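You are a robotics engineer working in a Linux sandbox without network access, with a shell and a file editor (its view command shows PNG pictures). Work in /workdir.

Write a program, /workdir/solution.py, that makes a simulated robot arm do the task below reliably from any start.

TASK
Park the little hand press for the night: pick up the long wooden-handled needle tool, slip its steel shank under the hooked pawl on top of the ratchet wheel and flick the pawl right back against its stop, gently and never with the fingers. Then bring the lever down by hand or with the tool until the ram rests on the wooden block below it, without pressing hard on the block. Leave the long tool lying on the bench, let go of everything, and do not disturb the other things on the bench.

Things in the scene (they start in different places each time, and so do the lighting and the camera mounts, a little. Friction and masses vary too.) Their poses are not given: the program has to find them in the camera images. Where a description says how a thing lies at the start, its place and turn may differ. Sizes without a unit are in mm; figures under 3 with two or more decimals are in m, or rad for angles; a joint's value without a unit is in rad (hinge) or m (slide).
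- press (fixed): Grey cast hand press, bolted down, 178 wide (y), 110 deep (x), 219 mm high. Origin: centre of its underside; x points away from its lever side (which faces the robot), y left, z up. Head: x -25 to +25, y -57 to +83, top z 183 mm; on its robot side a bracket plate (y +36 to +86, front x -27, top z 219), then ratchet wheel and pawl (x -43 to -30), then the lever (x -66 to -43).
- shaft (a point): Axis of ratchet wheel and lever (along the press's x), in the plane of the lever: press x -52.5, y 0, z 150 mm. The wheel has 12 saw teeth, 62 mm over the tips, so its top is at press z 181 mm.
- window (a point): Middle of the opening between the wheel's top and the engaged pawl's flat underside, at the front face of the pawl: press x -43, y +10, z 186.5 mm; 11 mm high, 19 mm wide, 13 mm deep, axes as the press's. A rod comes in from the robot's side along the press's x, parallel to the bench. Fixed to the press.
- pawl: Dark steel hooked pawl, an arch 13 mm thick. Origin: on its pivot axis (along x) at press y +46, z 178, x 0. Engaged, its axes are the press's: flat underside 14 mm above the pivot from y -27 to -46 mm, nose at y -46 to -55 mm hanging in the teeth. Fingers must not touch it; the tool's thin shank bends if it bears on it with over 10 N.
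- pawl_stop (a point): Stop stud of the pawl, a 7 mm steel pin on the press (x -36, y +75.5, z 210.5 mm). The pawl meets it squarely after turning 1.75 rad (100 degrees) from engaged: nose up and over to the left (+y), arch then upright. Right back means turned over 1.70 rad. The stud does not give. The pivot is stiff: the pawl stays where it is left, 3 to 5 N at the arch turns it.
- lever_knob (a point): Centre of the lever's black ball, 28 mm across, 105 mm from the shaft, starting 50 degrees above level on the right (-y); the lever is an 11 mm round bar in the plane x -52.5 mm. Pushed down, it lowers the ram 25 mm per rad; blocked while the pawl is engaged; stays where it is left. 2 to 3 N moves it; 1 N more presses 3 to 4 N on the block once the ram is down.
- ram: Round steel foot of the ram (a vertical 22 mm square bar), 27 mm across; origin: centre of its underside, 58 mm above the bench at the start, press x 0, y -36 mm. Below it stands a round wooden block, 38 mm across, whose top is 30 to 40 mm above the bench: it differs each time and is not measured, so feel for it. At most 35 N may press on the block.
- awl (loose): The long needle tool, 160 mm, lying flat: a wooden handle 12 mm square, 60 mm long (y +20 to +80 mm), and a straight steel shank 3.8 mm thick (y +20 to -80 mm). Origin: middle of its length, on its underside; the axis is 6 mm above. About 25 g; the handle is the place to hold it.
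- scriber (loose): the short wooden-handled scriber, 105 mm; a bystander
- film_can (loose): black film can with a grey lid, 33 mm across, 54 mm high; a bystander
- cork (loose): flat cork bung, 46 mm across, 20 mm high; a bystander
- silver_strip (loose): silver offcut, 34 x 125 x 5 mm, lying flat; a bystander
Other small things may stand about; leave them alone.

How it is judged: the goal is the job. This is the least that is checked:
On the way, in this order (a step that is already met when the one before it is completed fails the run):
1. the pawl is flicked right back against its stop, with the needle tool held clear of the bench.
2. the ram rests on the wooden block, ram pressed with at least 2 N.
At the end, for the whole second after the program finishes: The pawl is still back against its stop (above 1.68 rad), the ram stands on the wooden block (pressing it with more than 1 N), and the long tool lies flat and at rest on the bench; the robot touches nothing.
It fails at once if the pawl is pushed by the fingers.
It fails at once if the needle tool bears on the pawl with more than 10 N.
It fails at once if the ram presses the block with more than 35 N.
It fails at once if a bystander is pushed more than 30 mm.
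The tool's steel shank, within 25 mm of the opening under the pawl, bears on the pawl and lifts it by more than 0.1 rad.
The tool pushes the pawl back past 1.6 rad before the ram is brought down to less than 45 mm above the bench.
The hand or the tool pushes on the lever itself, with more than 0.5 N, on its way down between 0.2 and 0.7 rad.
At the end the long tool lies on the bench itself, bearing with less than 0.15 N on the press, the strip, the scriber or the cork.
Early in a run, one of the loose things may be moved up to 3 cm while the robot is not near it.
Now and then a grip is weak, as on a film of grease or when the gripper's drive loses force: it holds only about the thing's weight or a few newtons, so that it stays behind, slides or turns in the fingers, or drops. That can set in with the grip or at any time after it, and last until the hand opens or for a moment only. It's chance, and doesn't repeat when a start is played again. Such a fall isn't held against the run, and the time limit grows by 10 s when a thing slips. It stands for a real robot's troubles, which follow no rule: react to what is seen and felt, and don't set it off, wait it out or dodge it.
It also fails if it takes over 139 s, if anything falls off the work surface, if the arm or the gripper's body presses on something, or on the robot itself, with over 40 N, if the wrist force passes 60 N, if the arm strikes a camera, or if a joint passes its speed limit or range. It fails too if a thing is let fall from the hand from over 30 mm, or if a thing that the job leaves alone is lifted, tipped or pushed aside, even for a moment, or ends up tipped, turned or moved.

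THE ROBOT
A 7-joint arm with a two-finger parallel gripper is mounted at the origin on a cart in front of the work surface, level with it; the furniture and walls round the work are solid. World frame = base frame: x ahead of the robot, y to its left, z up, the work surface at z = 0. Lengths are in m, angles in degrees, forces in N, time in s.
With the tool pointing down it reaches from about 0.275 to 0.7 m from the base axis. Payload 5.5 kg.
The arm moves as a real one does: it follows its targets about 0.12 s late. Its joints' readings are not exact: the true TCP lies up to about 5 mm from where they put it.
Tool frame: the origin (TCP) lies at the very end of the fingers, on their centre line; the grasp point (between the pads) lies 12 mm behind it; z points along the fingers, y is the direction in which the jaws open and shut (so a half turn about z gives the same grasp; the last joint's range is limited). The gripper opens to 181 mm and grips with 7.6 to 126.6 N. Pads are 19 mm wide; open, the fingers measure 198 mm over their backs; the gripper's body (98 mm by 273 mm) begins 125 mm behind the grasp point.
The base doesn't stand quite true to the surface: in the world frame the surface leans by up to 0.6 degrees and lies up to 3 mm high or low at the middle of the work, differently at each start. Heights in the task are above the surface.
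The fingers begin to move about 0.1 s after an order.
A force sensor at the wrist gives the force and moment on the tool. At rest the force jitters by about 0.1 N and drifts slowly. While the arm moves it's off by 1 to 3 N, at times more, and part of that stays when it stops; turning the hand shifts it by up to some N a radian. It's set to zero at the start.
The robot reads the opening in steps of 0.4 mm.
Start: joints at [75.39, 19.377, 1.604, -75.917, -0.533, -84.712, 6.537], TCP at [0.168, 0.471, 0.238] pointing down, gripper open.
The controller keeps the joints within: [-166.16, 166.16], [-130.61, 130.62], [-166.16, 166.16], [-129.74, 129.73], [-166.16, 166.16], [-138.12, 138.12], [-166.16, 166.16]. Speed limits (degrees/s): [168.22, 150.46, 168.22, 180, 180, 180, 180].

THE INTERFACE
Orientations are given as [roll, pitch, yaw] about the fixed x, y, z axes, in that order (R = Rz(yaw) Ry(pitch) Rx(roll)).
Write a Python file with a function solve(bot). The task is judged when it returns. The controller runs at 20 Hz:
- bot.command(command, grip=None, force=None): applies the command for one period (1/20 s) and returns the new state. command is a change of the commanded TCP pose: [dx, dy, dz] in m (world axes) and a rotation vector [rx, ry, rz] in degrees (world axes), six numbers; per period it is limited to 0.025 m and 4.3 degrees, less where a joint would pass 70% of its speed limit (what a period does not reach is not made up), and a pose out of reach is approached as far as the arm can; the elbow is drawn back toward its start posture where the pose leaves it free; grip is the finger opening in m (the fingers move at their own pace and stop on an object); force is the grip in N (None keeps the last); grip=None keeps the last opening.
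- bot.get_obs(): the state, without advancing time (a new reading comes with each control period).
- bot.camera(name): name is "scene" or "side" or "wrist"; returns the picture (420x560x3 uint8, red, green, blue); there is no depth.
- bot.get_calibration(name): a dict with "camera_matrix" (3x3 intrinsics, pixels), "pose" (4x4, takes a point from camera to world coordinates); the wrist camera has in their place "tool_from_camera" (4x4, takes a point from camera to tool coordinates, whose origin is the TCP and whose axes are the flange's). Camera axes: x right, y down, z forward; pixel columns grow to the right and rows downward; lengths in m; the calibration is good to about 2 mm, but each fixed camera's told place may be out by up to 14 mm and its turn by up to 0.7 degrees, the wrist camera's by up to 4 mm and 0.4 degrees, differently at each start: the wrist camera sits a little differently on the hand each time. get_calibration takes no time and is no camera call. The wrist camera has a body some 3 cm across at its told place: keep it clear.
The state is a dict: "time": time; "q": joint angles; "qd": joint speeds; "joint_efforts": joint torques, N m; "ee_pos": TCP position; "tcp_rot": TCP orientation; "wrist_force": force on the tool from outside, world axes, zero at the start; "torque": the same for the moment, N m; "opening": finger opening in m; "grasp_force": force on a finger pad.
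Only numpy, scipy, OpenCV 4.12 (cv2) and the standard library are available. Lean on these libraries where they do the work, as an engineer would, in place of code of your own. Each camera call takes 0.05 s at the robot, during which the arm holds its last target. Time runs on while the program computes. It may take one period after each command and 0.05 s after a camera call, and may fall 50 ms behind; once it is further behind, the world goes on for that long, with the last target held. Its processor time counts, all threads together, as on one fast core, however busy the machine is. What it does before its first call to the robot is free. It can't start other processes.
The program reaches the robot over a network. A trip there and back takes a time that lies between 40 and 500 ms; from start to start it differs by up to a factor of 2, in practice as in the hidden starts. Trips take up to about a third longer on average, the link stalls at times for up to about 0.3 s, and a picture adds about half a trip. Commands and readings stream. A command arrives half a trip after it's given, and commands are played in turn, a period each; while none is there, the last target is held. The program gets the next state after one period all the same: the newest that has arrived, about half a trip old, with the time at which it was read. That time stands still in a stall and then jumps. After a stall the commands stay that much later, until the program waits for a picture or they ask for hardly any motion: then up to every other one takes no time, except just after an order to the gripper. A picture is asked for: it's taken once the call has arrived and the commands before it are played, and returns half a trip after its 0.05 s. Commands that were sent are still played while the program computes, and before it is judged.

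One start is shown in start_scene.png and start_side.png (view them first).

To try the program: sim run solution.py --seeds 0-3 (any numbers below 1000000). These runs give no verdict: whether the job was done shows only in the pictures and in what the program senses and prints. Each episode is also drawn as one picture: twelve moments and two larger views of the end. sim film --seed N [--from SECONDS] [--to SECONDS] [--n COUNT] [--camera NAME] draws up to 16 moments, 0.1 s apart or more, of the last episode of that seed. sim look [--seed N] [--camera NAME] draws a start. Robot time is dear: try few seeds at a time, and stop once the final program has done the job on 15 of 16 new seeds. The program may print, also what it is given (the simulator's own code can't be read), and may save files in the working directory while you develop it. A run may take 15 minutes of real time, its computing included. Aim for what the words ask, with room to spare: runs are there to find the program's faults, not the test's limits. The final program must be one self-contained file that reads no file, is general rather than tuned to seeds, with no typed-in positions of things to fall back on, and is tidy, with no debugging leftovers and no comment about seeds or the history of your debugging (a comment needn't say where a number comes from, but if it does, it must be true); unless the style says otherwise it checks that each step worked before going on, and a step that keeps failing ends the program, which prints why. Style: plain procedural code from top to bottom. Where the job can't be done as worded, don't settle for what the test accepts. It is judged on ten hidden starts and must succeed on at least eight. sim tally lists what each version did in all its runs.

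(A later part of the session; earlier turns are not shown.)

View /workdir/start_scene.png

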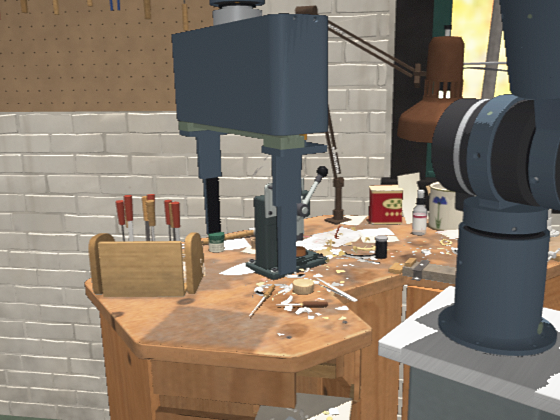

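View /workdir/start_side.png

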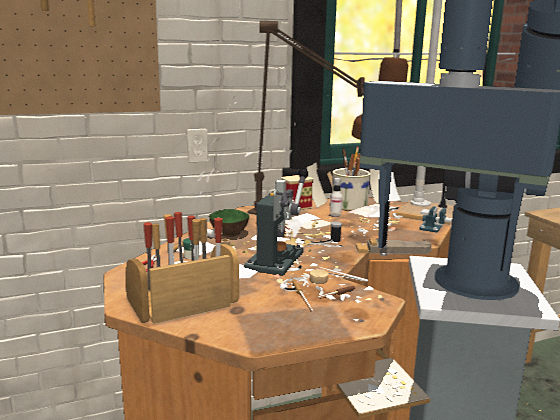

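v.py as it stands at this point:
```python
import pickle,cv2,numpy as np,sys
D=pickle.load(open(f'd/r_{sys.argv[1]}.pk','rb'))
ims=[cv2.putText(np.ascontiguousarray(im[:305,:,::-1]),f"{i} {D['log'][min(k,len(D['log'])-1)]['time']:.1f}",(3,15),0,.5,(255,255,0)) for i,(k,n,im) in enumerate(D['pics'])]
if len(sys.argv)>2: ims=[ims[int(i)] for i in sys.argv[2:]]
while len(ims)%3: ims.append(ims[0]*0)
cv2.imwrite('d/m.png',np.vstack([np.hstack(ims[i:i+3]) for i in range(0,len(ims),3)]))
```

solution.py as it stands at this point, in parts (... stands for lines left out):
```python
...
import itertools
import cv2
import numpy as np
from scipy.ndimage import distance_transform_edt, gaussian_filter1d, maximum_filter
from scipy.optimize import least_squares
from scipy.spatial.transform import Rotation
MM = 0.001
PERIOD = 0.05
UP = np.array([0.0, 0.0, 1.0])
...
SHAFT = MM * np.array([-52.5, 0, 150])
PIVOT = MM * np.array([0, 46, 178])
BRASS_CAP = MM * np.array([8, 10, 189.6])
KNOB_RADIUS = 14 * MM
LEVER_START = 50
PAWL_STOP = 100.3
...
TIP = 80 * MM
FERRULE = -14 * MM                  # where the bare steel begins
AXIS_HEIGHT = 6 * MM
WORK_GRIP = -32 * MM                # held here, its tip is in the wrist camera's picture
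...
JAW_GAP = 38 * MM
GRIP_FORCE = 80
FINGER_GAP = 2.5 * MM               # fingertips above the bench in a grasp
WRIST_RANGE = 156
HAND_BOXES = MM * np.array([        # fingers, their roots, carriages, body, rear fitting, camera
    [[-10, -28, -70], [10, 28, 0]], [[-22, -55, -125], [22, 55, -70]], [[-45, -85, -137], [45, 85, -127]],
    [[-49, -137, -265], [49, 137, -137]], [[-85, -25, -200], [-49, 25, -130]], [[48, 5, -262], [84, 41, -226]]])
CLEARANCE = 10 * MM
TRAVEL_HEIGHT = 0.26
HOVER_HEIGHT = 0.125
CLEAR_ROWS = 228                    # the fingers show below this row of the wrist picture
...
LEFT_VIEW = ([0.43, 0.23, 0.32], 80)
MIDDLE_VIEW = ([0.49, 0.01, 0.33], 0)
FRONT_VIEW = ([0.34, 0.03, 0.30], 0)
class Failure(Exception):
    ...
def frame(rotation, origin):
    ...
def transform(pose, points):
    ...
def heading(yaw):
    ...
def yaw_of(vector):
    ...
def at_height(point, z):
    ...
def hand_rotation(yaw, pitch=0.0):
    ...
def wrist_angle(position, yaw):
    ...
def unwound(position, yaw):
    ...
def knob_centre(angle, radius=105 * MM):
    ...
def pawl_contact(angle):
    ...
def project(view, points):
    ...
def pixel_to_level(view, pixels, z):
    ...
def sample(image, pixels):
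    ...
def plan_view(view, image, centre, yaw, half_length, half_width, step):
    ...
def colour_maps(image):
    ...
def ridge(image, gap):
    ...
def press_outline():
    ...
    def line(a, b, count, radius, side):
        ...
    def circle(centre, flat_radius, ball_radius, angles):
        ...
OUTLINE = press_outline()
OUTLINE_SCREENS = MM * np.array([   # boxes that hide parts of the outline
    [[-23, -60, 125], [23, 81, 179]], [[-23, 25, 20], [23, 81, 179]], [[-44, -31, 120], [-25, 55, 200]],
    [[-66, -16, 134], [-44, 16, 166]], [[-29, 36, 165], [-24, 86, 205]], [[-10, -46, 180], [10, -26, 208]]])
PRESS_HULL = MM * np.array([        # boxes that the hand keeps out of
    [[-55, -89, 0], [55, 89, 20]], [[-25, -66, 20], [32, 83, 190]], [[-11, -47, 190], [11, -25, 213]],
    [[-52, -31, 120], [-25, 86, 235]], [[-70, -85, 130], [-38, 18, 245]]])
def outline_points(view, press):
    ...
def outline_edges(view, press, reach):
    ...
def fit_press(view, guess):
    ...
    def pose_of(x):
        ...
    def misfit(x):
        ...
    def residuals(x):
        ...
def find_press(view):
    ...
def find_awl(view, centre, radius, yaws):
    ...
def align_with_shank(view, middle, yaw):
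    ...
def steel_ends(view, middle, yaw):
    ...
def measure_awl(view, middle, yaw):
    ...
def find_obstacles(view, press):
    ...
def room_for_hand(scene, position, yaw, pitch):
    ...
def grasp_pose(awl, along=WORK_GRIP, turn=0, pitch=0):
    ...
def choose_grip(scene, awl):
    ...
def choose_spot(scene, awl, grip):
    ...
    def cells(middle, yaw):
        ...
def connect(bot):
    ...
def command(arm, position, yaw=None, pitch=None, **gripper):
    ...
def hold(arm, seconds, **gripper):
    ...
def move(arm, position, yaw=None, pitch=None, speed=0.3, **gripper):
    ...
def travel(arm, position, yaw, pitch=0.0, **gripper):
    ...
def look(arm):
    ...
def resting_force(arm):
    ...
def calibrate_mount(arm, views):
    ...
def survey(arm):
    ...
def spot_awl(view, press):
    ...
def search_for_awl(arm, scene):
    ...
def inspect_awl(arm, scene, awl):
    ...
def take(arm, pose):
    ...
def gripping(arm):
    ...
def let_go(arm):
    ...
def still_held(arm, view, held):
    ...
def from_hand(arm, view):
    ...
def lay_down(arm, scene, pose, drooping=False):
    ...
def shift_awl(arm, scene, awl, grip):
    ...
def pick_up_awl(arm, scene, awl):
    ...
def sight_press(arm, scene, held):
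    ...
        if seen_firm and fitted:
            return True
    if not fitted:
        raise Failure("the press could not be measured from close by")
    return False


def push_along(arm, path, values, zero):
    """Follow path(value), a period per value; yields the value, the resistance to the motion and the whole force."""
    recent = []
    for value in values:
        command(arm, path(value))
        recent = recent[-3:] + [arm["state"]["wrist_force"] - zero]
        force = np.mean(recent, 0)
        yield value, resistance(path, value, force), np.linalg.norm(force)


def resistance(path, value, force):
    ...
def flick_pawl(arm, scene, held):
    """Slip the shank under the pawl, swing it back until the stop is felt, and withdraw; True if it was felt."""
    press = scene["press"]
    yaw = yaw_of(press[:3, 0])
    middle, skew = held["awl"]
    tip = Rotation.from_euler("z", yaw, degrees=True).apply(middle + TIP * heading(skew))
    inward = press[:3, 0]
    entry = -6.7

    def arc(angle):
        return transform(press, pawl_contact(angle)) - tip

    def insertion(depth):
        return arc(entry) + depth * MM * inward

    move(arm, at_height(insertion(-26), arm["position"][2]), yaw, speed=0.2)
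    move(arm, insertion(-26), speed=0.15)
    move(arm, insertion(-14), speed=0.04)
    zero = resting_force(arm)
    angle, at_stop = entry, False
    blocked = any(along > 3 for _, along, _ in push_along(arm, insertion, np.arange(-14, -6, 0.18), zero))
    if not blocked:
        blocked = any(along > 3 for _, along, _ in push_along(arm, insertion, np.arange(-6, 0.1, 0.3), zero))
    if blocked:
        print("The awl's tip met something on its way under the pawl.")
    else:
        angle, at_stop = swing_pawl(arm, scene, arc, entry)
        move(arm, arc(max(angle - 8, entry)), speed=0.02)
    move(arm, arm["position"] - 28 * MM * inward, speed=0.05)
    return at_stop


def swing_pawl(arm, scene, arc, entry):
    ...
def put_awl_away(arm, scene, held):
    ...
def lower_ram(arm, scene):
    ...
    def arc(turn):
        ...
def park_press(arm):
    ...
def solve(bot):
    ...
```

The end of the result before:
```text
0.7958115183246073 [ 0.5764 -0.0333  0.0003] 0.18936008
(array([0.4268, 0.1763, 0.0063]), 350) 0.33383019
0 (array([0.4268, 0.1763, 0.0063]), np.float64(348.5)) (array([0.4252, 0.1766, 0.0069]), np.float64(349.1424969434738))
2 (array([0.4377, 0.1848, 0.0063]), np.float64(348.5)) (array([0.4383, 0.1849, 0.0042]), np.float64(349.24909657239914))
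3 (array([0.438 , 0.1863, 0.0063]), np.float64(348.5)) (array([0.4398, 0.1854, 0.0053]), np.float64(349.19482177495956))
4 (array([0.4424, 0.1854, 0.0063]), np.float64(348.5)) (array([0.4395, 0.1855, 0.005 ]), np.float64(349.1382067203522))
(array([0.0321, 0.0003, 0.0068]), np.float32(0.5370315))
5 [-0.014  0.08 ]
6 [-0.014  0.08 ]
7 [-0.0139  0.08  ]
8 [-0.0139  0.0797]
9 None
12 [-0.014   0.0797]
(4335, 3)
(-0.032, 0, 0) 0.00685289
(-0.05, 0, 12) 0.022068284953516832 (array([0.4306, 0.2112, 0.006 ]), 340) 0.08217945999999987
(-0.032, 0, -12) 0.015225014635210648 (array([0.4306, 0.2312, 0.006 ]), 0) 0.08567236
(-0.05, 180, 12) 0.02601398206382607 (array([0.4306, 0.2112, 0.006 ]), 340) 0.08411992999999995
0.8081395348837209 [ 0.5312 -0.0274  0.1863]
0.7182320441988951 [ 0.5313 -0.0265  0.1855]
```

```bash
cd /workdir; cat >> wrap.py <<'E'
_B=[None]
def _tr(name,fmt):
    f=globals()[name]
    def g(*a,**k):
        r=f(*a,**k);print(f"  [{_B[0].log[-1]['time']:.1f} p{len(_B[0].pics)-1}]",name,fmt(r,a));return r
    globals()[name]=g
_aw=lambda r,a:r and f"{(r[0]*1000).round(1)} {r[1]:.1f}"
_tr('measure_awl',_aw);_tr('spot_awl',_aw);_tr('choose_spot',_aw)
_tr('choose_grip',lambda r,a:(r,round(room_for_hand(a[0],*grasp_pose(a[1],*r)),3)))
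_tr('find_press',lambda r,a:r[0] is not None and f"{(r[0][:3,3]*1000).round(1)} {yaw_of(r[0][:3,0]):.1f} q{r[1]:.2f}")
_tr('sight_press',lambda r,a:(r,(a[1]['press'][:3,3]*1000).round(1),fit_press(_B[0].last,a[1]['press'])[1] if 0 else ''))
_tr('still_held',lambda r,a:(bool(r),(lambda e:None if e is None else ((e-a[2]['ends'])*1000).round(1))(steel_ends(from_hand(a[0],a[1]),*a[2]['awl']))))
_tr('flick_pawl',lambda r,a:r);_tr('lower_ram',lambda r,a:r)
def solve(bot):
    b=_B[0]=_Bot(bot)
    try:_solve(b)
    finally:b.save()
E
cat > r.sh <<'E'
cat solution.py wrap.py > dev.py; sim run dev.py --seeds $1 | tee -a d/runs.txt
E
sh r.sh 0
```

```text
seed 0: ran (99.57 s, 0.66 s of it while the program computed)
  peaks (forces smoothed over 0.04 s; joint_speed as a share of its limit): {'wrist_N': 35.75, 'joint_speed': 0.56}
  printed:
    id 58102
      [4.9 p1] find_press [548.3 -92.    2.8] 1.9 q0.82
      [4.9 p1] spot_awl [506.2 175.3   8.8] 302.0
      [4.9 p1] choose_grip ((-0.05, 0, 12), np.float64(0.02))
      [8.7 p2] measure_awl [507.1 167.5  10.7] 301.4
      [8.7 p2] choose_grip ((-0.05, 0, 12), np.float64(0.021))
      [8.7 p2] choose_spot [450.4 231.3  10.7] 320.0
      [19.1 p4] choose_grip ((-0.032, 0, 0), np.float64(0.068))
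      [21.7 p5] measure_awl [448.3 231.8  10. ] 318.6
      [21.7 p5] choose_grip ((-0.032, 0, 0), np.float64(0.067))
      [25.3 p6] measure_awl [32.3 -0.1  2.5] 0.3
      [26.7 p7] still_held (True, array([0., 0.]))
      [31.1 p8] still_held (True, array([ 0.1, -0.1]))
      [31.1 p8] sight_press (True, array([549.3, -91.2,   2.8]), '')
    Stop felt at 104.5 degrees: 5.9 N, against 2.5 N on the way.
      [54.6 p11] flick_pawl True
      [57.8 p12] still_held (True, array([ 0.1, -0.2]))
      [61.0 p12] choose_grip ((-0.032, 0, 0), np.float64(0.067))
      [63.1 p13] measure_awl [448.8 232.8   9.2] 318.9
    52.49999999999912 [-0.9244  2.1247 11.0935] 10.958416301473184
      [96.9 p16] lower_ram None
    The press is parked.
seed 0 drawn, picture: /workdir/pics/film_19_0.png
1 run
```

```bash
cd /workdir; cat > pl.py <<'E'
import pickle,numpy as np,cv2,sys
L=pickle.load(open(f'd/r_{sys.argv[1]}.pk','rb'))['log'];t0,t1=map(float,sys.argv[2:4])
L=[o for o in L if t0<=o['time']<=t1];t=np.array([o['time'] for o in L]);F=np.array([o['wrist_force'] for o in L]);F=F-F[0]
E=np.array([(o['ee_pos']-o['cp'])*1000 for o in L]);im=np.full((800,1600,3),255,'uint8')
X=(t-t0)/(t1-t0)*1600
for k in range(-12,17,2):cv2.line(im,(0,300-k*18),(1600,300-k*18),(220,)*3 if k else (0,0,0));cv2.putText(im,str(k),(0,300-k*18),0,.4,0)
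for k in range(-4,5,1):cv2.line(im,(0,670-k*28),(1600,670-k*28),(220,)*3 if k else (0,0,0))
for s in range(int(t0),int(t1)+1,2):cv2.putText(im,str(s),(int((s-t0)/(t1-t0)*1600),540),0,.45,0)
for c,col in enumerate([(0,0,255),(0,160,0),(255,0,0)]):
    cv2.polylines(im,[np.c_[X,300-F[:,c]*18].astype('int32')],0,col);cv2.polylines(im,[np.c_[X,670-E[:,c].clip(-4.5,4.5)*28].astype('int32')],0,col)
cv2.imwrite(sys.argv[4] if len(sys.argv)>4 else 'd/p.png',im)
E
python3 pl.py 58102 70 98;python3 pl.py 58102 34 56 d/p2.png; python3 v.py 58102; python3 -c "
import pickle,numpy as np
L=pickle.load(open('d/r_58102.pk','rb'))['log']
p=None
for o in L:
  f=[n for n in o['fn'] if n not in('command','move','hold','push_along','<genexpr>')][:1]
  if f!=p:print(round(o['time'],1),f,end='; ');p=f
print()
F=np.array([o['wrist_force'] for o in L]);i=np.linalg.norm(F,axis=1).argmax();print(L[i])"
```

View /workdir/d/p.png

View /workdir/d/p2.png

View /workdir/pics/film_19_0.png

```text
0.0 ['survey']; 1.6 ['look']; 2.5 ['survey']; 4.0 ['look']; 5.6 ['travel']; 7.8 ['look']; 8.8 ['take']; 11.8 ['look']; 12.8 ['shift_awl']; 13.2 ['look']; 14.2 ['travel']; 17.4 ['lay_down']; 18.1 ['let_go']; 19.2 ['inspect_awl']; 20.7 ['look']; 21.7 ['take']; 24.1 ['look']; 25.3 ['pick_up_awl']; 25.7 ['look']; 26.7 ['travel']; 29.5 ['sight_press']; 29.9 ['look']; 31.1 ['flick_pawl']; 33.3 ['look']; 34.4 ['resting_force']; 34.5 []; 37.8 ['look']; 38.8 ['resting_force']; 39.0 ['swing_pawl']; 52.3 ['look']; 53.2 ['resting_force']; 53.4 ['flick_pawl']; 54.6 ['travel']; 56.8 ['look']; 57.8 ['travel']; 59.3 ['lay_down']; 60.1 ['let_go']; 61.0 ['inspect_awl']; 62.2 ['look']; 63.2 ['travel']; 66.3 ['lower_ram']; 67.7 ['look']; 68.8 ['resting_force']; 69.0 ['lower_ram']; 88.9 ['look']; 89.8 ['resting_force']; 90.0 ['lower_ram']; 96.1 ['look']; 
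{'time': 12.8333, 'q': array([ 44.99607404,  37.0822879 ,  -7.90499608, -94.24402415,
        -9.33833877, -50.90678439, 103.15299741]), 'qd': array([ 0.04748976,  0.07877199, -0.08160744, -0.05620848,  0.04055249,
       -0.00518737, -0.0550327 ]), 'joint_efforts': array([-16.59436055, -88.41254244,  11.16726009,  -8.56485277,
        -6.90252931,   4.06371457,   0.84060812]), 'ee_pos': array([0.48164787, 0.2101108 , 0.00869631]), 'tcp_rot': array([179.91928941, -12.0966117 , -58.5144498 ]), 'wrist_force': array([ -5.63075388, -11.06124553,  36.16888228]), 'torque': array([-1.44499278,  1.55916288, -0.60991685]), 'grasp_force': 80.0161171797663, 'opening': 0.011005000000000001, 'cp': array([0.48101934, 0.21013379, 0.01133547]), 'fn': ['command', 'command', 'move', 'shift_awl']}
```

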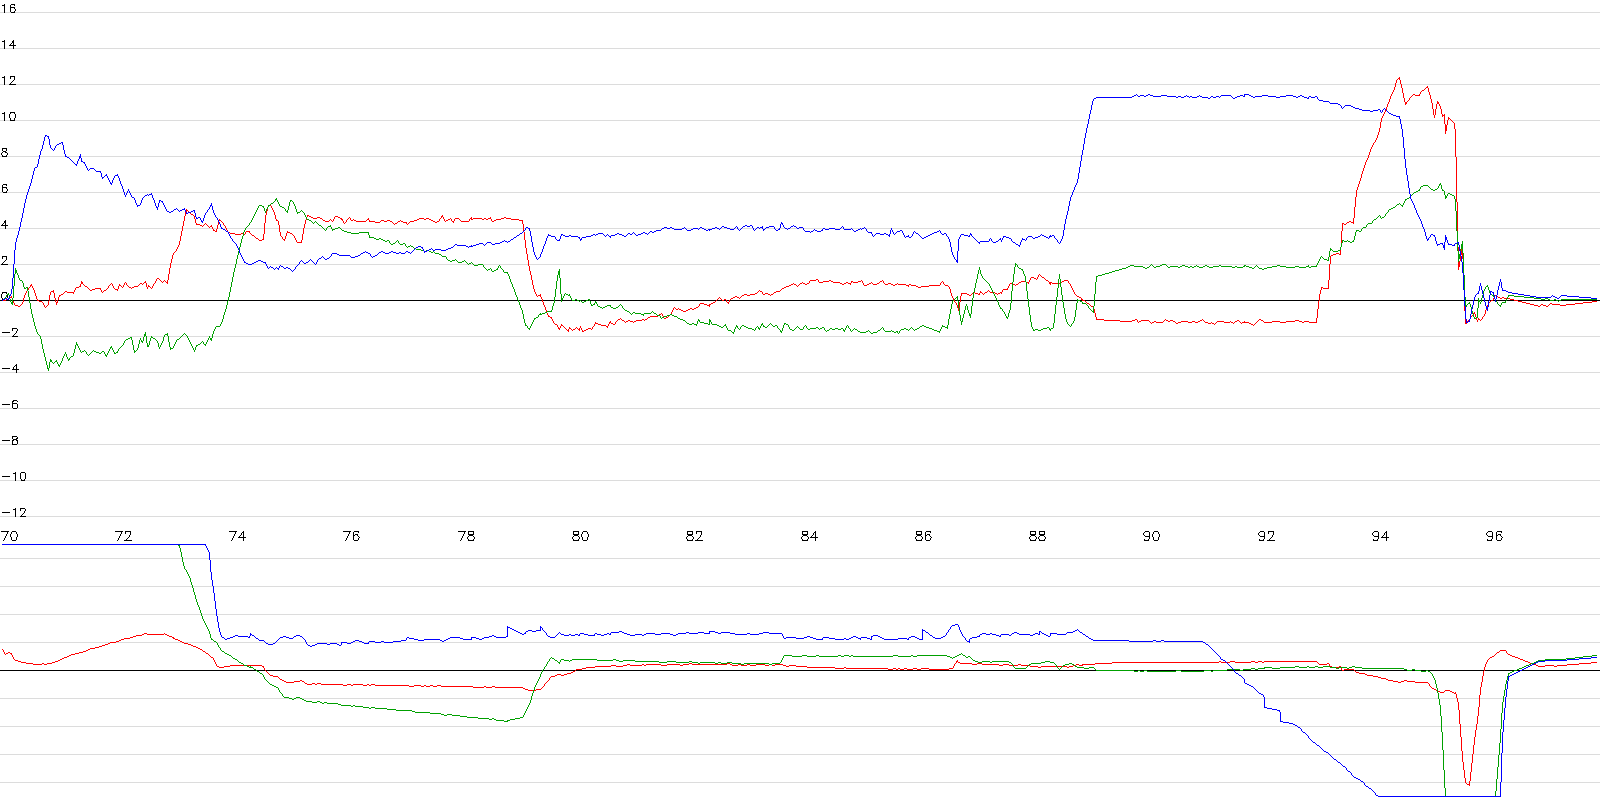

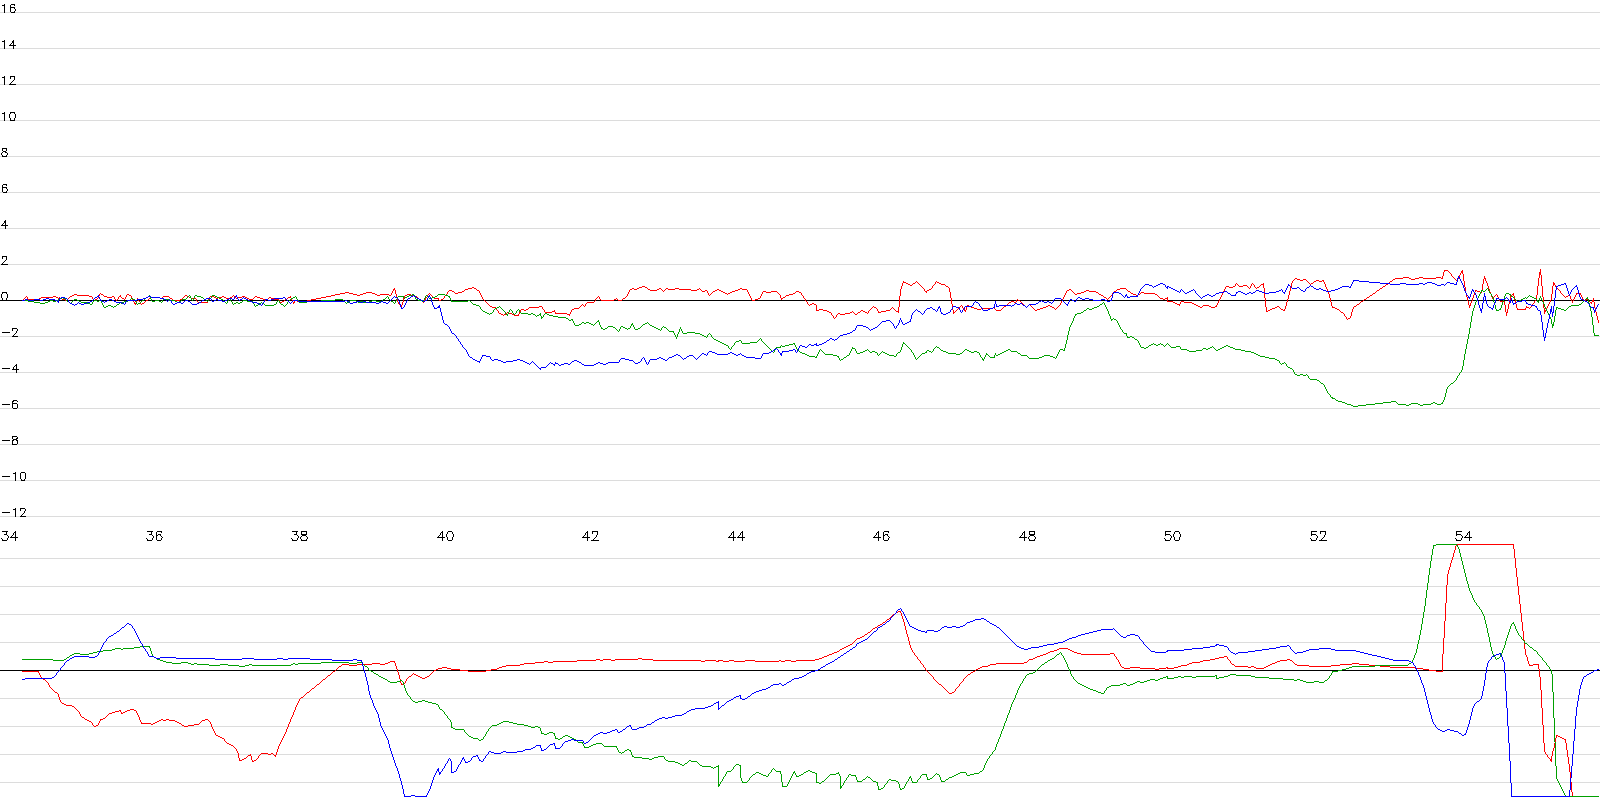

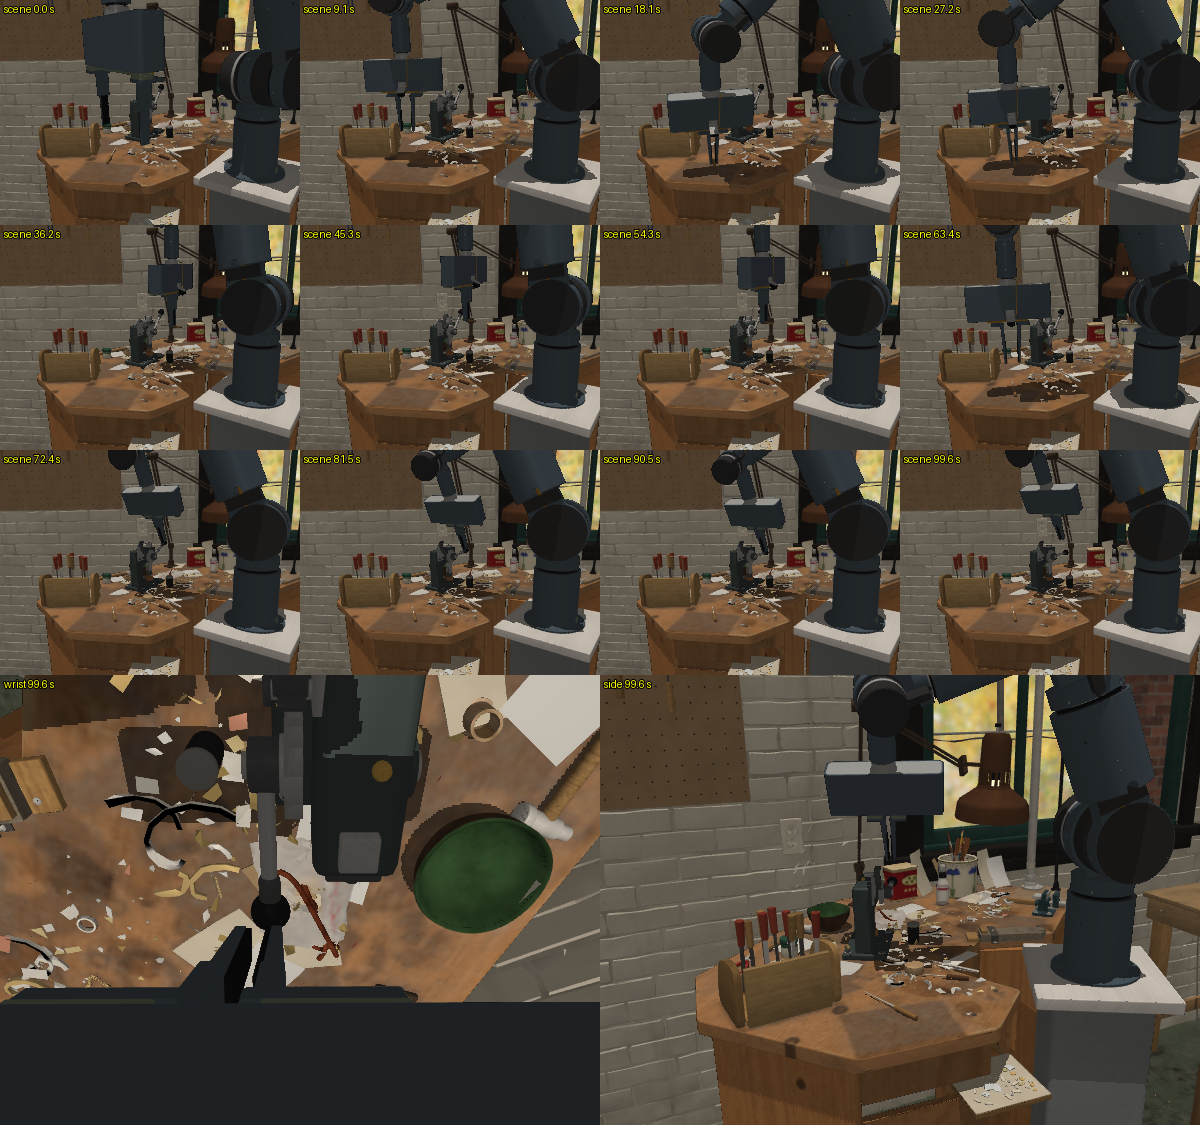

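```bash
cd /workdir; python3 - <<'E'
import pickle,numpy as np
from solution import *
np.set_printoptions(precision=2,suppress=True,linewidth=170)
L=pickle.load(open('d/r_58102.pk','rb'))['log']
for o in L[::2]:
  if 9.9<o['time']<12.1 or 22.9<o['time']<24.6 or 17.2<o['time']<18.8:print(round(o['time'],2),o['cp']*1000,o['ee_pos']*1000,o['wrist_force'],o['opening'])
press=frame(Rotation.from_euler('xyz',[.8,0,1.9],degrees=True),[.5493,-.0912,.0028]);z=[o for o in L if o['time']>68.9][0]['wrist_force']
for k,o in enumerate(L):
  if 69<o['time']<89.2 and (k%8==0 or o['time']>88.2 or o['time']<70.3):
    r=transform(np.linalg.inv(press),o['ee_pos'])-SHAFT;F=press[:3,:3].T@(o['wrist_force']-z)
    print(round(o['time'],2),o['cp']*1000,o['ee_pos']*1000,F,round(-np.cross(r,F)[0]/.105,2))
E
```

```text
9.94 [481.02 210.13  91.84] [480.67 213.41 126.85] [  3.   -12.24   1.23] 0.037985
10.05 [481.02 210.13  73.1 ] [481.36 211.63 125.9 ] [  3.19 -12.56   1.62] 0.037985
10.13 [481.02 210.13  54.37] [481.88 211.14 124.04] [  3.76 -12.39   1.73] 0.037985
10.23 [481.02 210.13  37.75] [482.38 210.8  117.25] [  2.39 -12.04   2.9 ] 0.037985
10.34 [481.02 210.13  26.64] [482.33 210.19 102.64] [  3.   -13.03   1.62] 0.037985
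10.44 [481.02 210.13  21.98] [481.69 208.94  86.03] [  2.63 -11.77   1.66] 0.037985
10.53 [481.02 210.13  21.21] [482.05 208.8   70.44] [  3.98 -13.22   2.48] 0.037985
10.59 [481.02 210.13  20.36] [481.96 208.93  59.88] [  3.5  -12.61   1.96] 0.037985
10.68 [481.02 210.13  17.87] [481.43 208.67  45.28] [  3.75 -13.28   2.23] 0.037985
10.84 [481.02 210.13  15.21] [480.41 208.05  25.49] [  3.11 -13.35  -0.09] 0.037985
10.93 [481.02 210.13  12.54] [480.57 208.95  22.25] [  3.43 -13.07   0.53] 0.037985
11.03 [481.02 210.13  10.06] [481.26 209.99  21.51] [  3.51 -12.95   1.42] 0.037985
11.13 [481.02 210.13   9.21] [481.76 210.57  20.77] [  3.18 -13.05   1.54] 0.037985
11.22 [481.02 210.13   9.21] [482.   210.87  19.28] [  3.3  -12.62   1.72] 0.037985
11.35 [481.02 210.13   9.21] [481.6  210.63  15.42] [  2.9  -12.83   1.57] 0.037985
11.45 [481.02 210.13   9.21] [481.27 210.41  12.19] [  3.36 -13.     0.81] 0.037985
11.54 [481.02 210.13   9.21] [480.97 210.15  10.08] [  3.4  -12.95   0.88] 0.037985
11.62 [481.02 210.13   9.21] [480.94 210.12   9.46] [  3.22 -12.74   1.37] 0.037985
11.74 [481.02 210.13   9.21] [481.05 210.17   9.24] [  3.51 -12.82   1.63] 0.037985
11.84 [481.02 210.13   9.21] [480.94 210.15   9.05] [  3.38 -12.83   1.56] 0.034435
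11.92 [481.02 210.13   9.21] [480.86 210.07   8.9 ] [  3.72 -12.76   1.56] 0.0213
12.01 [481.02 210.13   9.21] [480.86 210.03   8.81] [  1.84 -12.06   8.23] 0.011005000000000001
17.27 [412.07 263.42  32.38] [412.49 266.25 141.91] [  5.46 -11.27   1.74] 0.011005000000000001
17.39 [412.07 263.42  31.21] [412.4  266.18 108.53] [  4.9  -10.73   0.8 ] 0.011005000000000001
17.49 [412.07 263.42  29.69] [412.15 265.96  80.49] [  5.54 -10.21  -0.44] 0.011005000000000001
17.58 [412.07 263.42  25.27] [411.41 265.16  57.75] [  5.23 -10.37  -0.73] 0.011005000000000001
17.66 [412.07 263.42  20.52] [410.67 264.28  43.74] [ 4.28 -9.8  -0.2 ] 0.011005000000000001
17.77 [412.07 263.42  15.77] [410.42 263.69  33.21] [  4.29 -10.81  -0.52] 0.011005000000000001
17.9 [412.07 263.42  12.54] [412.51 264.42  32.01] [  5.02 -10.55   1.05] 0.01207
18.0 [412.07 263.42  12.21] [413.94 265.35  31.13] [  4.8  -10.34   2.04] 0.01207
18.08 [412.07 263.42  12.21] [413.79 264.82  27.47] [  5.15 -10.46   1.58] 0.01207
18.17 [412.07 263.42  12.21] [413.37 264.01  22.67] [  4.85 -11.11   0.73] 0.01207
18.25 [412.07 263.42  12.21] [413.15 263.4   18.  ] [  4.13 -11.47   0.7 ] 0.01207
18.38 [412.07 263.42  12.21] [412.38 262.91  13.09] [  5.03 -10.92   1.23] 0.01207
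18.48 [412.07 263.42  12.21] [412.16 262.98  12.28] [  4.91 -11.17   1.25] 0.01207
18.59 [412.07 263.42  12.21] [411.93 262.96  12.37] [  4.82 -10.91   1.99] 0.01349
18.69 [412.07 263.42  12.21] [411.67 262.77  12.46] [  4.82 -10.95   1.61] 0.030175
18.79 [412.07 263.42  14.34] [411.44 262.63  12.52] [  5.04 -10.89   1.86] 0.03692
22.98 [424.34 252.94  18.47] [427.53 254.52 100.93] [  3.06 -11.25  -0.27] 0.037985
23.11 [424.34 252.94  17.62] [427.2  253.97  75.58] [  3.93 -10.5    0.26] 0.037985
23.22 [424.34 252.94  15.14] [426.83 253.75  54.66] [  4.65 -11.01   0.04] 0.037985
23.27 [424.34 252.94  12.47] [426.53 253.51  44.3 ] [  4.5  -11.2   -0.62] 0.037985
23.36 [424.34 252.94   9.81] [425.96 252.99  32.06] [  4.89 -10.65  -1.03] 0.037985
23.48 [424.34 252.94   7.32] [425.3  252.35  22.01] [  4.74 -11.39  -0.96] 0.037985
23.6 [424.34 252.94   6.47] [425.52 252.45  19.64] [  5.22 -11.16   0.11] 0.037985
23.69 [424.34 252.94   6.47] [426.   252.81  19.25] [  4.13 -11.38   0.39] 0.037985
23.8 [424.34 252.94   6.47] [426.08 253.12  17.46] [  5.23 -10.79   0.15] 0.037985
23.88 [424.34 252.94   6.47] [425.57 252.91  14.82] [  4.85 -11.07  -0.01] 0.037985
24.0 [424.34 252.94   6.47] [424.98 252.56  10.91] [  4.55 -11.22  -0.07] 0.037985
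24.06 [424.34 252.94   6.47] [424.84 252.39   9.2 ] [  4.74 -10.9   -0.72] 0.037985
24.06 [424.34 252.94   6.47] [424.84 252.39   9.2 ] [  4.74 -10.9   -0.72] 0.037985
24.28 [424.34 252.94   6.47] [424.73 252.21   6.86] [  5.12 -11.03   0.09] 0.037985
24.39 [424.34 252.94   6.47] [424.83 252.27   6.88] [  5.01 -11.18   0.07] 0.02627
24.47 [424.34 252.94   6.47] [424.82 252.27   6.88] [  4.26 -11.7    3.36] 0.01136
69.05 [ 495.95 -155.56  249.68] [ 495.39 -154.61  251.28] [0.32 0.36 0.19] 0.45
69.14 [ 495.96 -155.87  249.02] [ 495.83 -154.59  251.68] [0.31 0.09 0.37] 0.29
69.2 [ 495.97 -156.18  248.36] [ 495.78 -154.41  251.67] [0.24 0.13 0.1 ] 0.18
69.25 [ 495.98 -156.48  247.71] [ 495.75 -154.53  251.7 ] [-0.15  0.2  -0.07] 0.15
69.29 [ 496.   -156.79  247.05] [ 495.93 -154.6   251.69] [ 0.3   0.25 -0.03] 0.22
69.34 [ 496.01 -157.1   246.39] [ 495.97 -154.69  251.65] [0.13 0.2  0.16] 0.28
69.4 [ 496.02 -157.4   245.73] [ 496.03 -154.68  251.51] [0.06 0.28 0.2 ] 0.38
69.45 [ 496.03 -157.71  245.07] [ 496.13 -154.71  251.29] [0.47 0.39 0.01] 0.38
69.49 [ 496.04 -157.98  244.5 ] [ 496.34 -154.79  251.08] [ 0.29  0.45 -0.3 ] 0.26
69.54 [ 496.04 -158.13  244.17] [ 496.69 -154.92  250.79] [ 0.18  0.26 -0.13] 0.17
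69.54 [ 496.05 -158.17  244.08] [ 496.69 -154.92  250.79] [ 0.18  0.26 -0.13] 0.17
69.59 [ 496.05 -158.17  244.08] [ 497.11 -155.13  250.48] [ 0.24  0.29 -0.06] 0.24
69.65 [ 496.08 -158.86  243.48] [ 497.6  -155.44  250.11] [0.45 0.05 0.17] 0.14
69.7 [ 496.11 -159.55  242.87] [ 498.05 -155.72  249.77] [0.52 0.08 0.24] 0.21
69.77 [ 496.15 -160.23  242.26] [ 498.67 -156.05  249.32] [0.44 0.38 0.19] 0.46
69.82 [ 496.18 -160.9   241.63] [ 499.15 -156.28  248.97] [0.94 0.48 0.35] 0.64
69.9 [ 496.21 -161.57  241.01] [ 498.75 -156.86  247.6 ] [1.16 0.4  0.83] 0.84
69.93 [ 496.24 -162.23  240.38] [ 498.24 -157.13  246.88] [0.47 0.7  0.42] 0.88
69.98 [ 496.28 -162.89  239.74] [ 497.57 -157.47  245.95] [ 0.22  0.59 -0.03] 0.51
70.04 [ 496.31 -163.54  239.1 ] [ 497.04 -157.75  245.27] [ 0.45  0.28 -0.11] 0.19
70.09 [ 496.34 -164.18  238.45] [ 496.89 -157.89  244.95] [ 0.45  0.43 -0.01] 0.37
70.15 [ 496.37 -164.82  237.79] [ 496.99 -158.16  244.53] [ 0.57  0.63 -0.06] 0.52
70.2 [ 496.41 -165.46  237.13] [ 496.98 -158.67  244.  ] [0.62 0.11 0.29] 0.27
70.22 [ 496.44 -166.09  236.47] [ 496.91 -159.01  243.68] [0.45 0.05 0.72] 0.47
70.28 [ 496.47 -166.71  235.79] [ 496.8  -159.69  243.02] [0.2  2.11 3.01] 3.65
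70.66 [ 496.69 -170.9   230.95] [ 496.9  -165.25  238.43] [ 0.38 -1.48  7.31] 3.58
71.04 [ 496.93 -175.32  225.1 ] [ 497.28 -169.83  233.47] [ 0.57 -3.28  8.63] 3.5
71.43 [ 497.16 -179.32  218.97] [ 497.8  -173.53  227.72] [ 1.36 -2.54  7.64] 3.8
71.82 [ 497.38 -182.88  212.57] [ 498.26 -176.76  221.83] [ 0.86 -2.5   6.75] 3.52
72.24 [ 497.58 -185.99  205.93] [ 498.7  -179.94  215.01] [ 1.13 -1.77  6.05] 3.78
72.6 [ 497.78 -188.63  199.1 ] [ 499.04 -182.45  209.07] [ 1.19 -2.27  5.71] 3.47
73.04 [ 497.95 -190.78  192.09] [ 499.11 -186.08  201.43] [ 2.95 -2.39  4.9 ] 3.08
73.44 [ 498.08 -192.11  186.57] [ 498.9  -189.62  194.24] [ 4.58 -2.31  4.45] 3.04
73.83 [ 498.09 -192.26  185.86] [ 498.19 -191.45  187.28] [ 4.89 -1.27  4.22] 3.42
74.24 [ 498.11 -192.41  185.14] [ 498.26 -192.19  186.33] [4.26 3.68 2.2 ] 3.25
74.65 [ 498.12 -192.55  184.42] [ 498.1  -192.87  185.4 ] [5.21 5.03 1.91] 3.4
75.03 [ 498.14 -192.68  183.7 ] [ 497.7  -193.66  184.84] [4.41 5.07 1.62] 3.13
75.43 [ 498.15 -192.81  182.98] [ 497.65 -193.95  183.82] [5.25 4.58 2.1 ] 3.38
75.83 [ 498.17 -192.94  182.25] [ 497.65 -194.14  183.21] [4.93 4.06 2.42] 3.5
76.18 [ 498.18 -193.06  181.53] [ 497.65 -194.32  182.55] [5.02 3.84 2.21] 3.22
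76.64 [ 498.19 -193.17  180.81] [ 497.65 -194.54  181.8 ] [4.85 3.61 2.48] 3.39
77.03 [ 498.21 -193.28  180.08] [ 497.66 -194.72  181.14] [4.92 3.26 2.46] 3.25
77.43 [ 498.22 -193.39  179.36] [ 497.66 -194.91  180.46] [5.   2.85 2.5 ] 3.16
77.85 [ 498.24 -193.49  178.63] [ 497.65 -195.09  179.74] [5.01 2.36 2.75] 3.24
78.25 [ 498.25 -193.58  177.9 ] [ 497.65 -195.28  179.  ] [5.12 2.27 2.91] 3.36
78.62 [ 498.26 -193.67  177.18] [ 497.66 -195.41  178.4 ] [4.86 1.76 2.95] 3.26
78.88 [ 498.28 -193.76  176.45] [ 497.65 -195.56  177.91] [5.03 1.72 3.09] 3.38
79.45 [ 498.29 -193.83  175.72] [ 497.58 -194.03  177.11] [ 0.74 -0.46  2.33] 2.08
79.83 [ 498.3  -193.91  174.99] [ 498.12 -193.52  176.25] [-0.94  0.27  3.56] 3.39
80.2 [ 498.31 -193.98  174.26] [ 498.35 -193.6   175.58] [-1.32  0.26  3.36] 3.21
80.63 [ 498.33 -194.04  173.53] [ 498.46 -193.7   174.84] [-1.11  0.06  3.55] 3.34
81.05 [ 498.34 -194.1   172.8 ] [ 498.5  -193.77  174.04] [-0.74 -0.42  3.55] 3.24
81.42 [ 498.35 -194.15  172.07] [ 498.54 -193.85  173.37] [-0.47 -0.3   3.67] 3.38
81.84 [ 498.36 -194.2   171.34] [ 498.55 -193.93  172.6 ] [-0.08 -0.54  3.81] 3.47
82.22 [ 498.37 -194.25  170.61] [ 498.57 -194.    171.96] [ 0.06 -0.71  3.83] 3.47
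82.64 [ 498.39 -194.28  169.87] [ 498.57 -194.04  171.2 ] [ 0.38 -1.18  4.01] 3.55
83.05 [ 498.4  -194.32  169.14] [ 498.56 -194.1   170.41] [ 0.72 -1.15  4.03] 3.59
83.42 [ 498.41 -194.35  168.41] [ 498.58 -194.12  169.76] [ 0.76 -1.18  3.94] 3.5
83.83 [ 498.42 -194.37  167.68] [ 498.57 -193.85  168.84] [ 1.19 -1.33  3.95] 3.49
84.25 [ 498.43 -194.39  166.94] [ 498.53 -193.91  168.08] [ 1.5  -1.28  3.82] 3.39
84.64 [ 498.44 -194.4   166.21] [ 498.51 -193.9   167.31] [ 1.4  -1.28  3.82] 3.4
85.06 [ 498.45 -194.41  165.48] [ 498.52 -193.91  166.56] [ 1.41 -1.48  3.88] 3.43
85.45 [ 498.46 -194.41  164.75] [ 498.51 -193.92  165.87] [ 1.51 -1.23  3.58] 3.2
85.84 [ 498.47 -194.41  164.01] [ 498.52 -193.92  165.13] [ 1.27 -1.26  3.39] 3.03
86.14 [ 498.48 -194.4   163.28] [ 498.53 -193.89  164.56] [ 1.17 -1.14  3.35] 3.0
86.62 [ 498.49 -194.39  162.55] [ 498.53 -193.89  163.99] [ 1.11 -0.63  3.28] 3.01
86.98 [ 498.5  -194.37  161.81] [ 498.73 -193.91  162.95] [ 0.66 -0.65  3.6 ] 3.31
87.46 [ 498.51 -194.35  161.08] [ 498.72 -194.04  162.3 ] [0.74 0.27 3.17] 3.01
87.85 [ 498.52 -194.32  160.35] [ 498.71 -194.26  161.63] [1.47 2.06 2.83] 2.87
88.18 [ 498.53 -194.29  159.62] [ 498.63 -194.05  160.98] [ 1.81 -1.4   3.47] 3.14
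88.23 [ 498.53 -194.28  159.53] [ 498.64 -194.02  160.85] [ 1.69 -1.34  3.55] 3.22
88.35 [ 498.53 -194.28  159.43] [ 498.65 -193.98  160.62] [ 1.45 -1.21  3.35] 3.05
88.38 [ 498.53 -194.27  159.34] [ 498.65 -193.99  160.59] [ 1.28 -1.37  3.48] 3.15
88.38 [ 498.53 -194.27  159.25] [ 498.65 -194.01  160.56] [ 1.36 -1.36  3.43] 3.11
88.43 [ 498.53 -194.26  159.16] [ 498.64 -193.99  160.46] [ 1.34 -1.21  3.5 ] 3.2
88.55 [ 498.53 -194.26  159.07] [ 498.67 -194.23  160.35] [1.42 1.7  3.04] 3.01
88.6 [ 498.54 -194.25  158.98] [ 498.65 -194.13  160.25] [1.49 0.37 3.34] 3.18
88.65 [ 498.54 -194.25  158.89] [ 498.66 -194.05  160.17] [ 1.51 -0.68  4.27] 3.97
88.68 [ 498.54 -194.24  158.79] [ 498.64 -194.06  160.12] [ 1.5  -0.97  4.74] 4.38
88.73 [ 498.54 -194.24  158.7 ] [ 498.67 -194.01  160.05] [ 1.28 -1.16  5.55] 5.13
88.8 [ 498.54 -194.23  158.61] [ 498.7  -194.07  160.  ] [ 0.75 -0.77  6.08] 5.66
88.85 [ 498.54 -194.23  158.52] [ 498.73 -194.15  159.98] [0.65 0.39 6.4 ] 6.06
88.91 [ 498.54 -194.23  158.52] [ 498.7  -194.15  159.86] [0.59 0.29 7.46] 7.06
88.94 [ 498.54 -194.23  158.52] [ 498.69 -194.15  159.83] [0.45 0.24 8.1 ] 7.66
88.95 [ 498.54 -194.23  158.52] [ 498.72 -194.15  159.82] [0.47 0.22 8.11] 7.67
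89.0 [ 498.54 -194.23  158.52] [ 498.72 -194.17  159.77] [0.37 0.23 9.03] 8.53
89.1 [ 498.54 -194.23  158.52] [ 498.73 -194.14  159.63] [ 0.07 -0.17 10.6 ] 9.98
89.13 [ 498.54 -194.23  158.52] [ 498.72 -194.14  159.58] [ 0.05 -0.25 11.06] 10.41
89.18 [ 498.54 -194.23  158.52] [ 498.77 -194.24  159.59] [-0.57  1.77 11.11] 10.63
```

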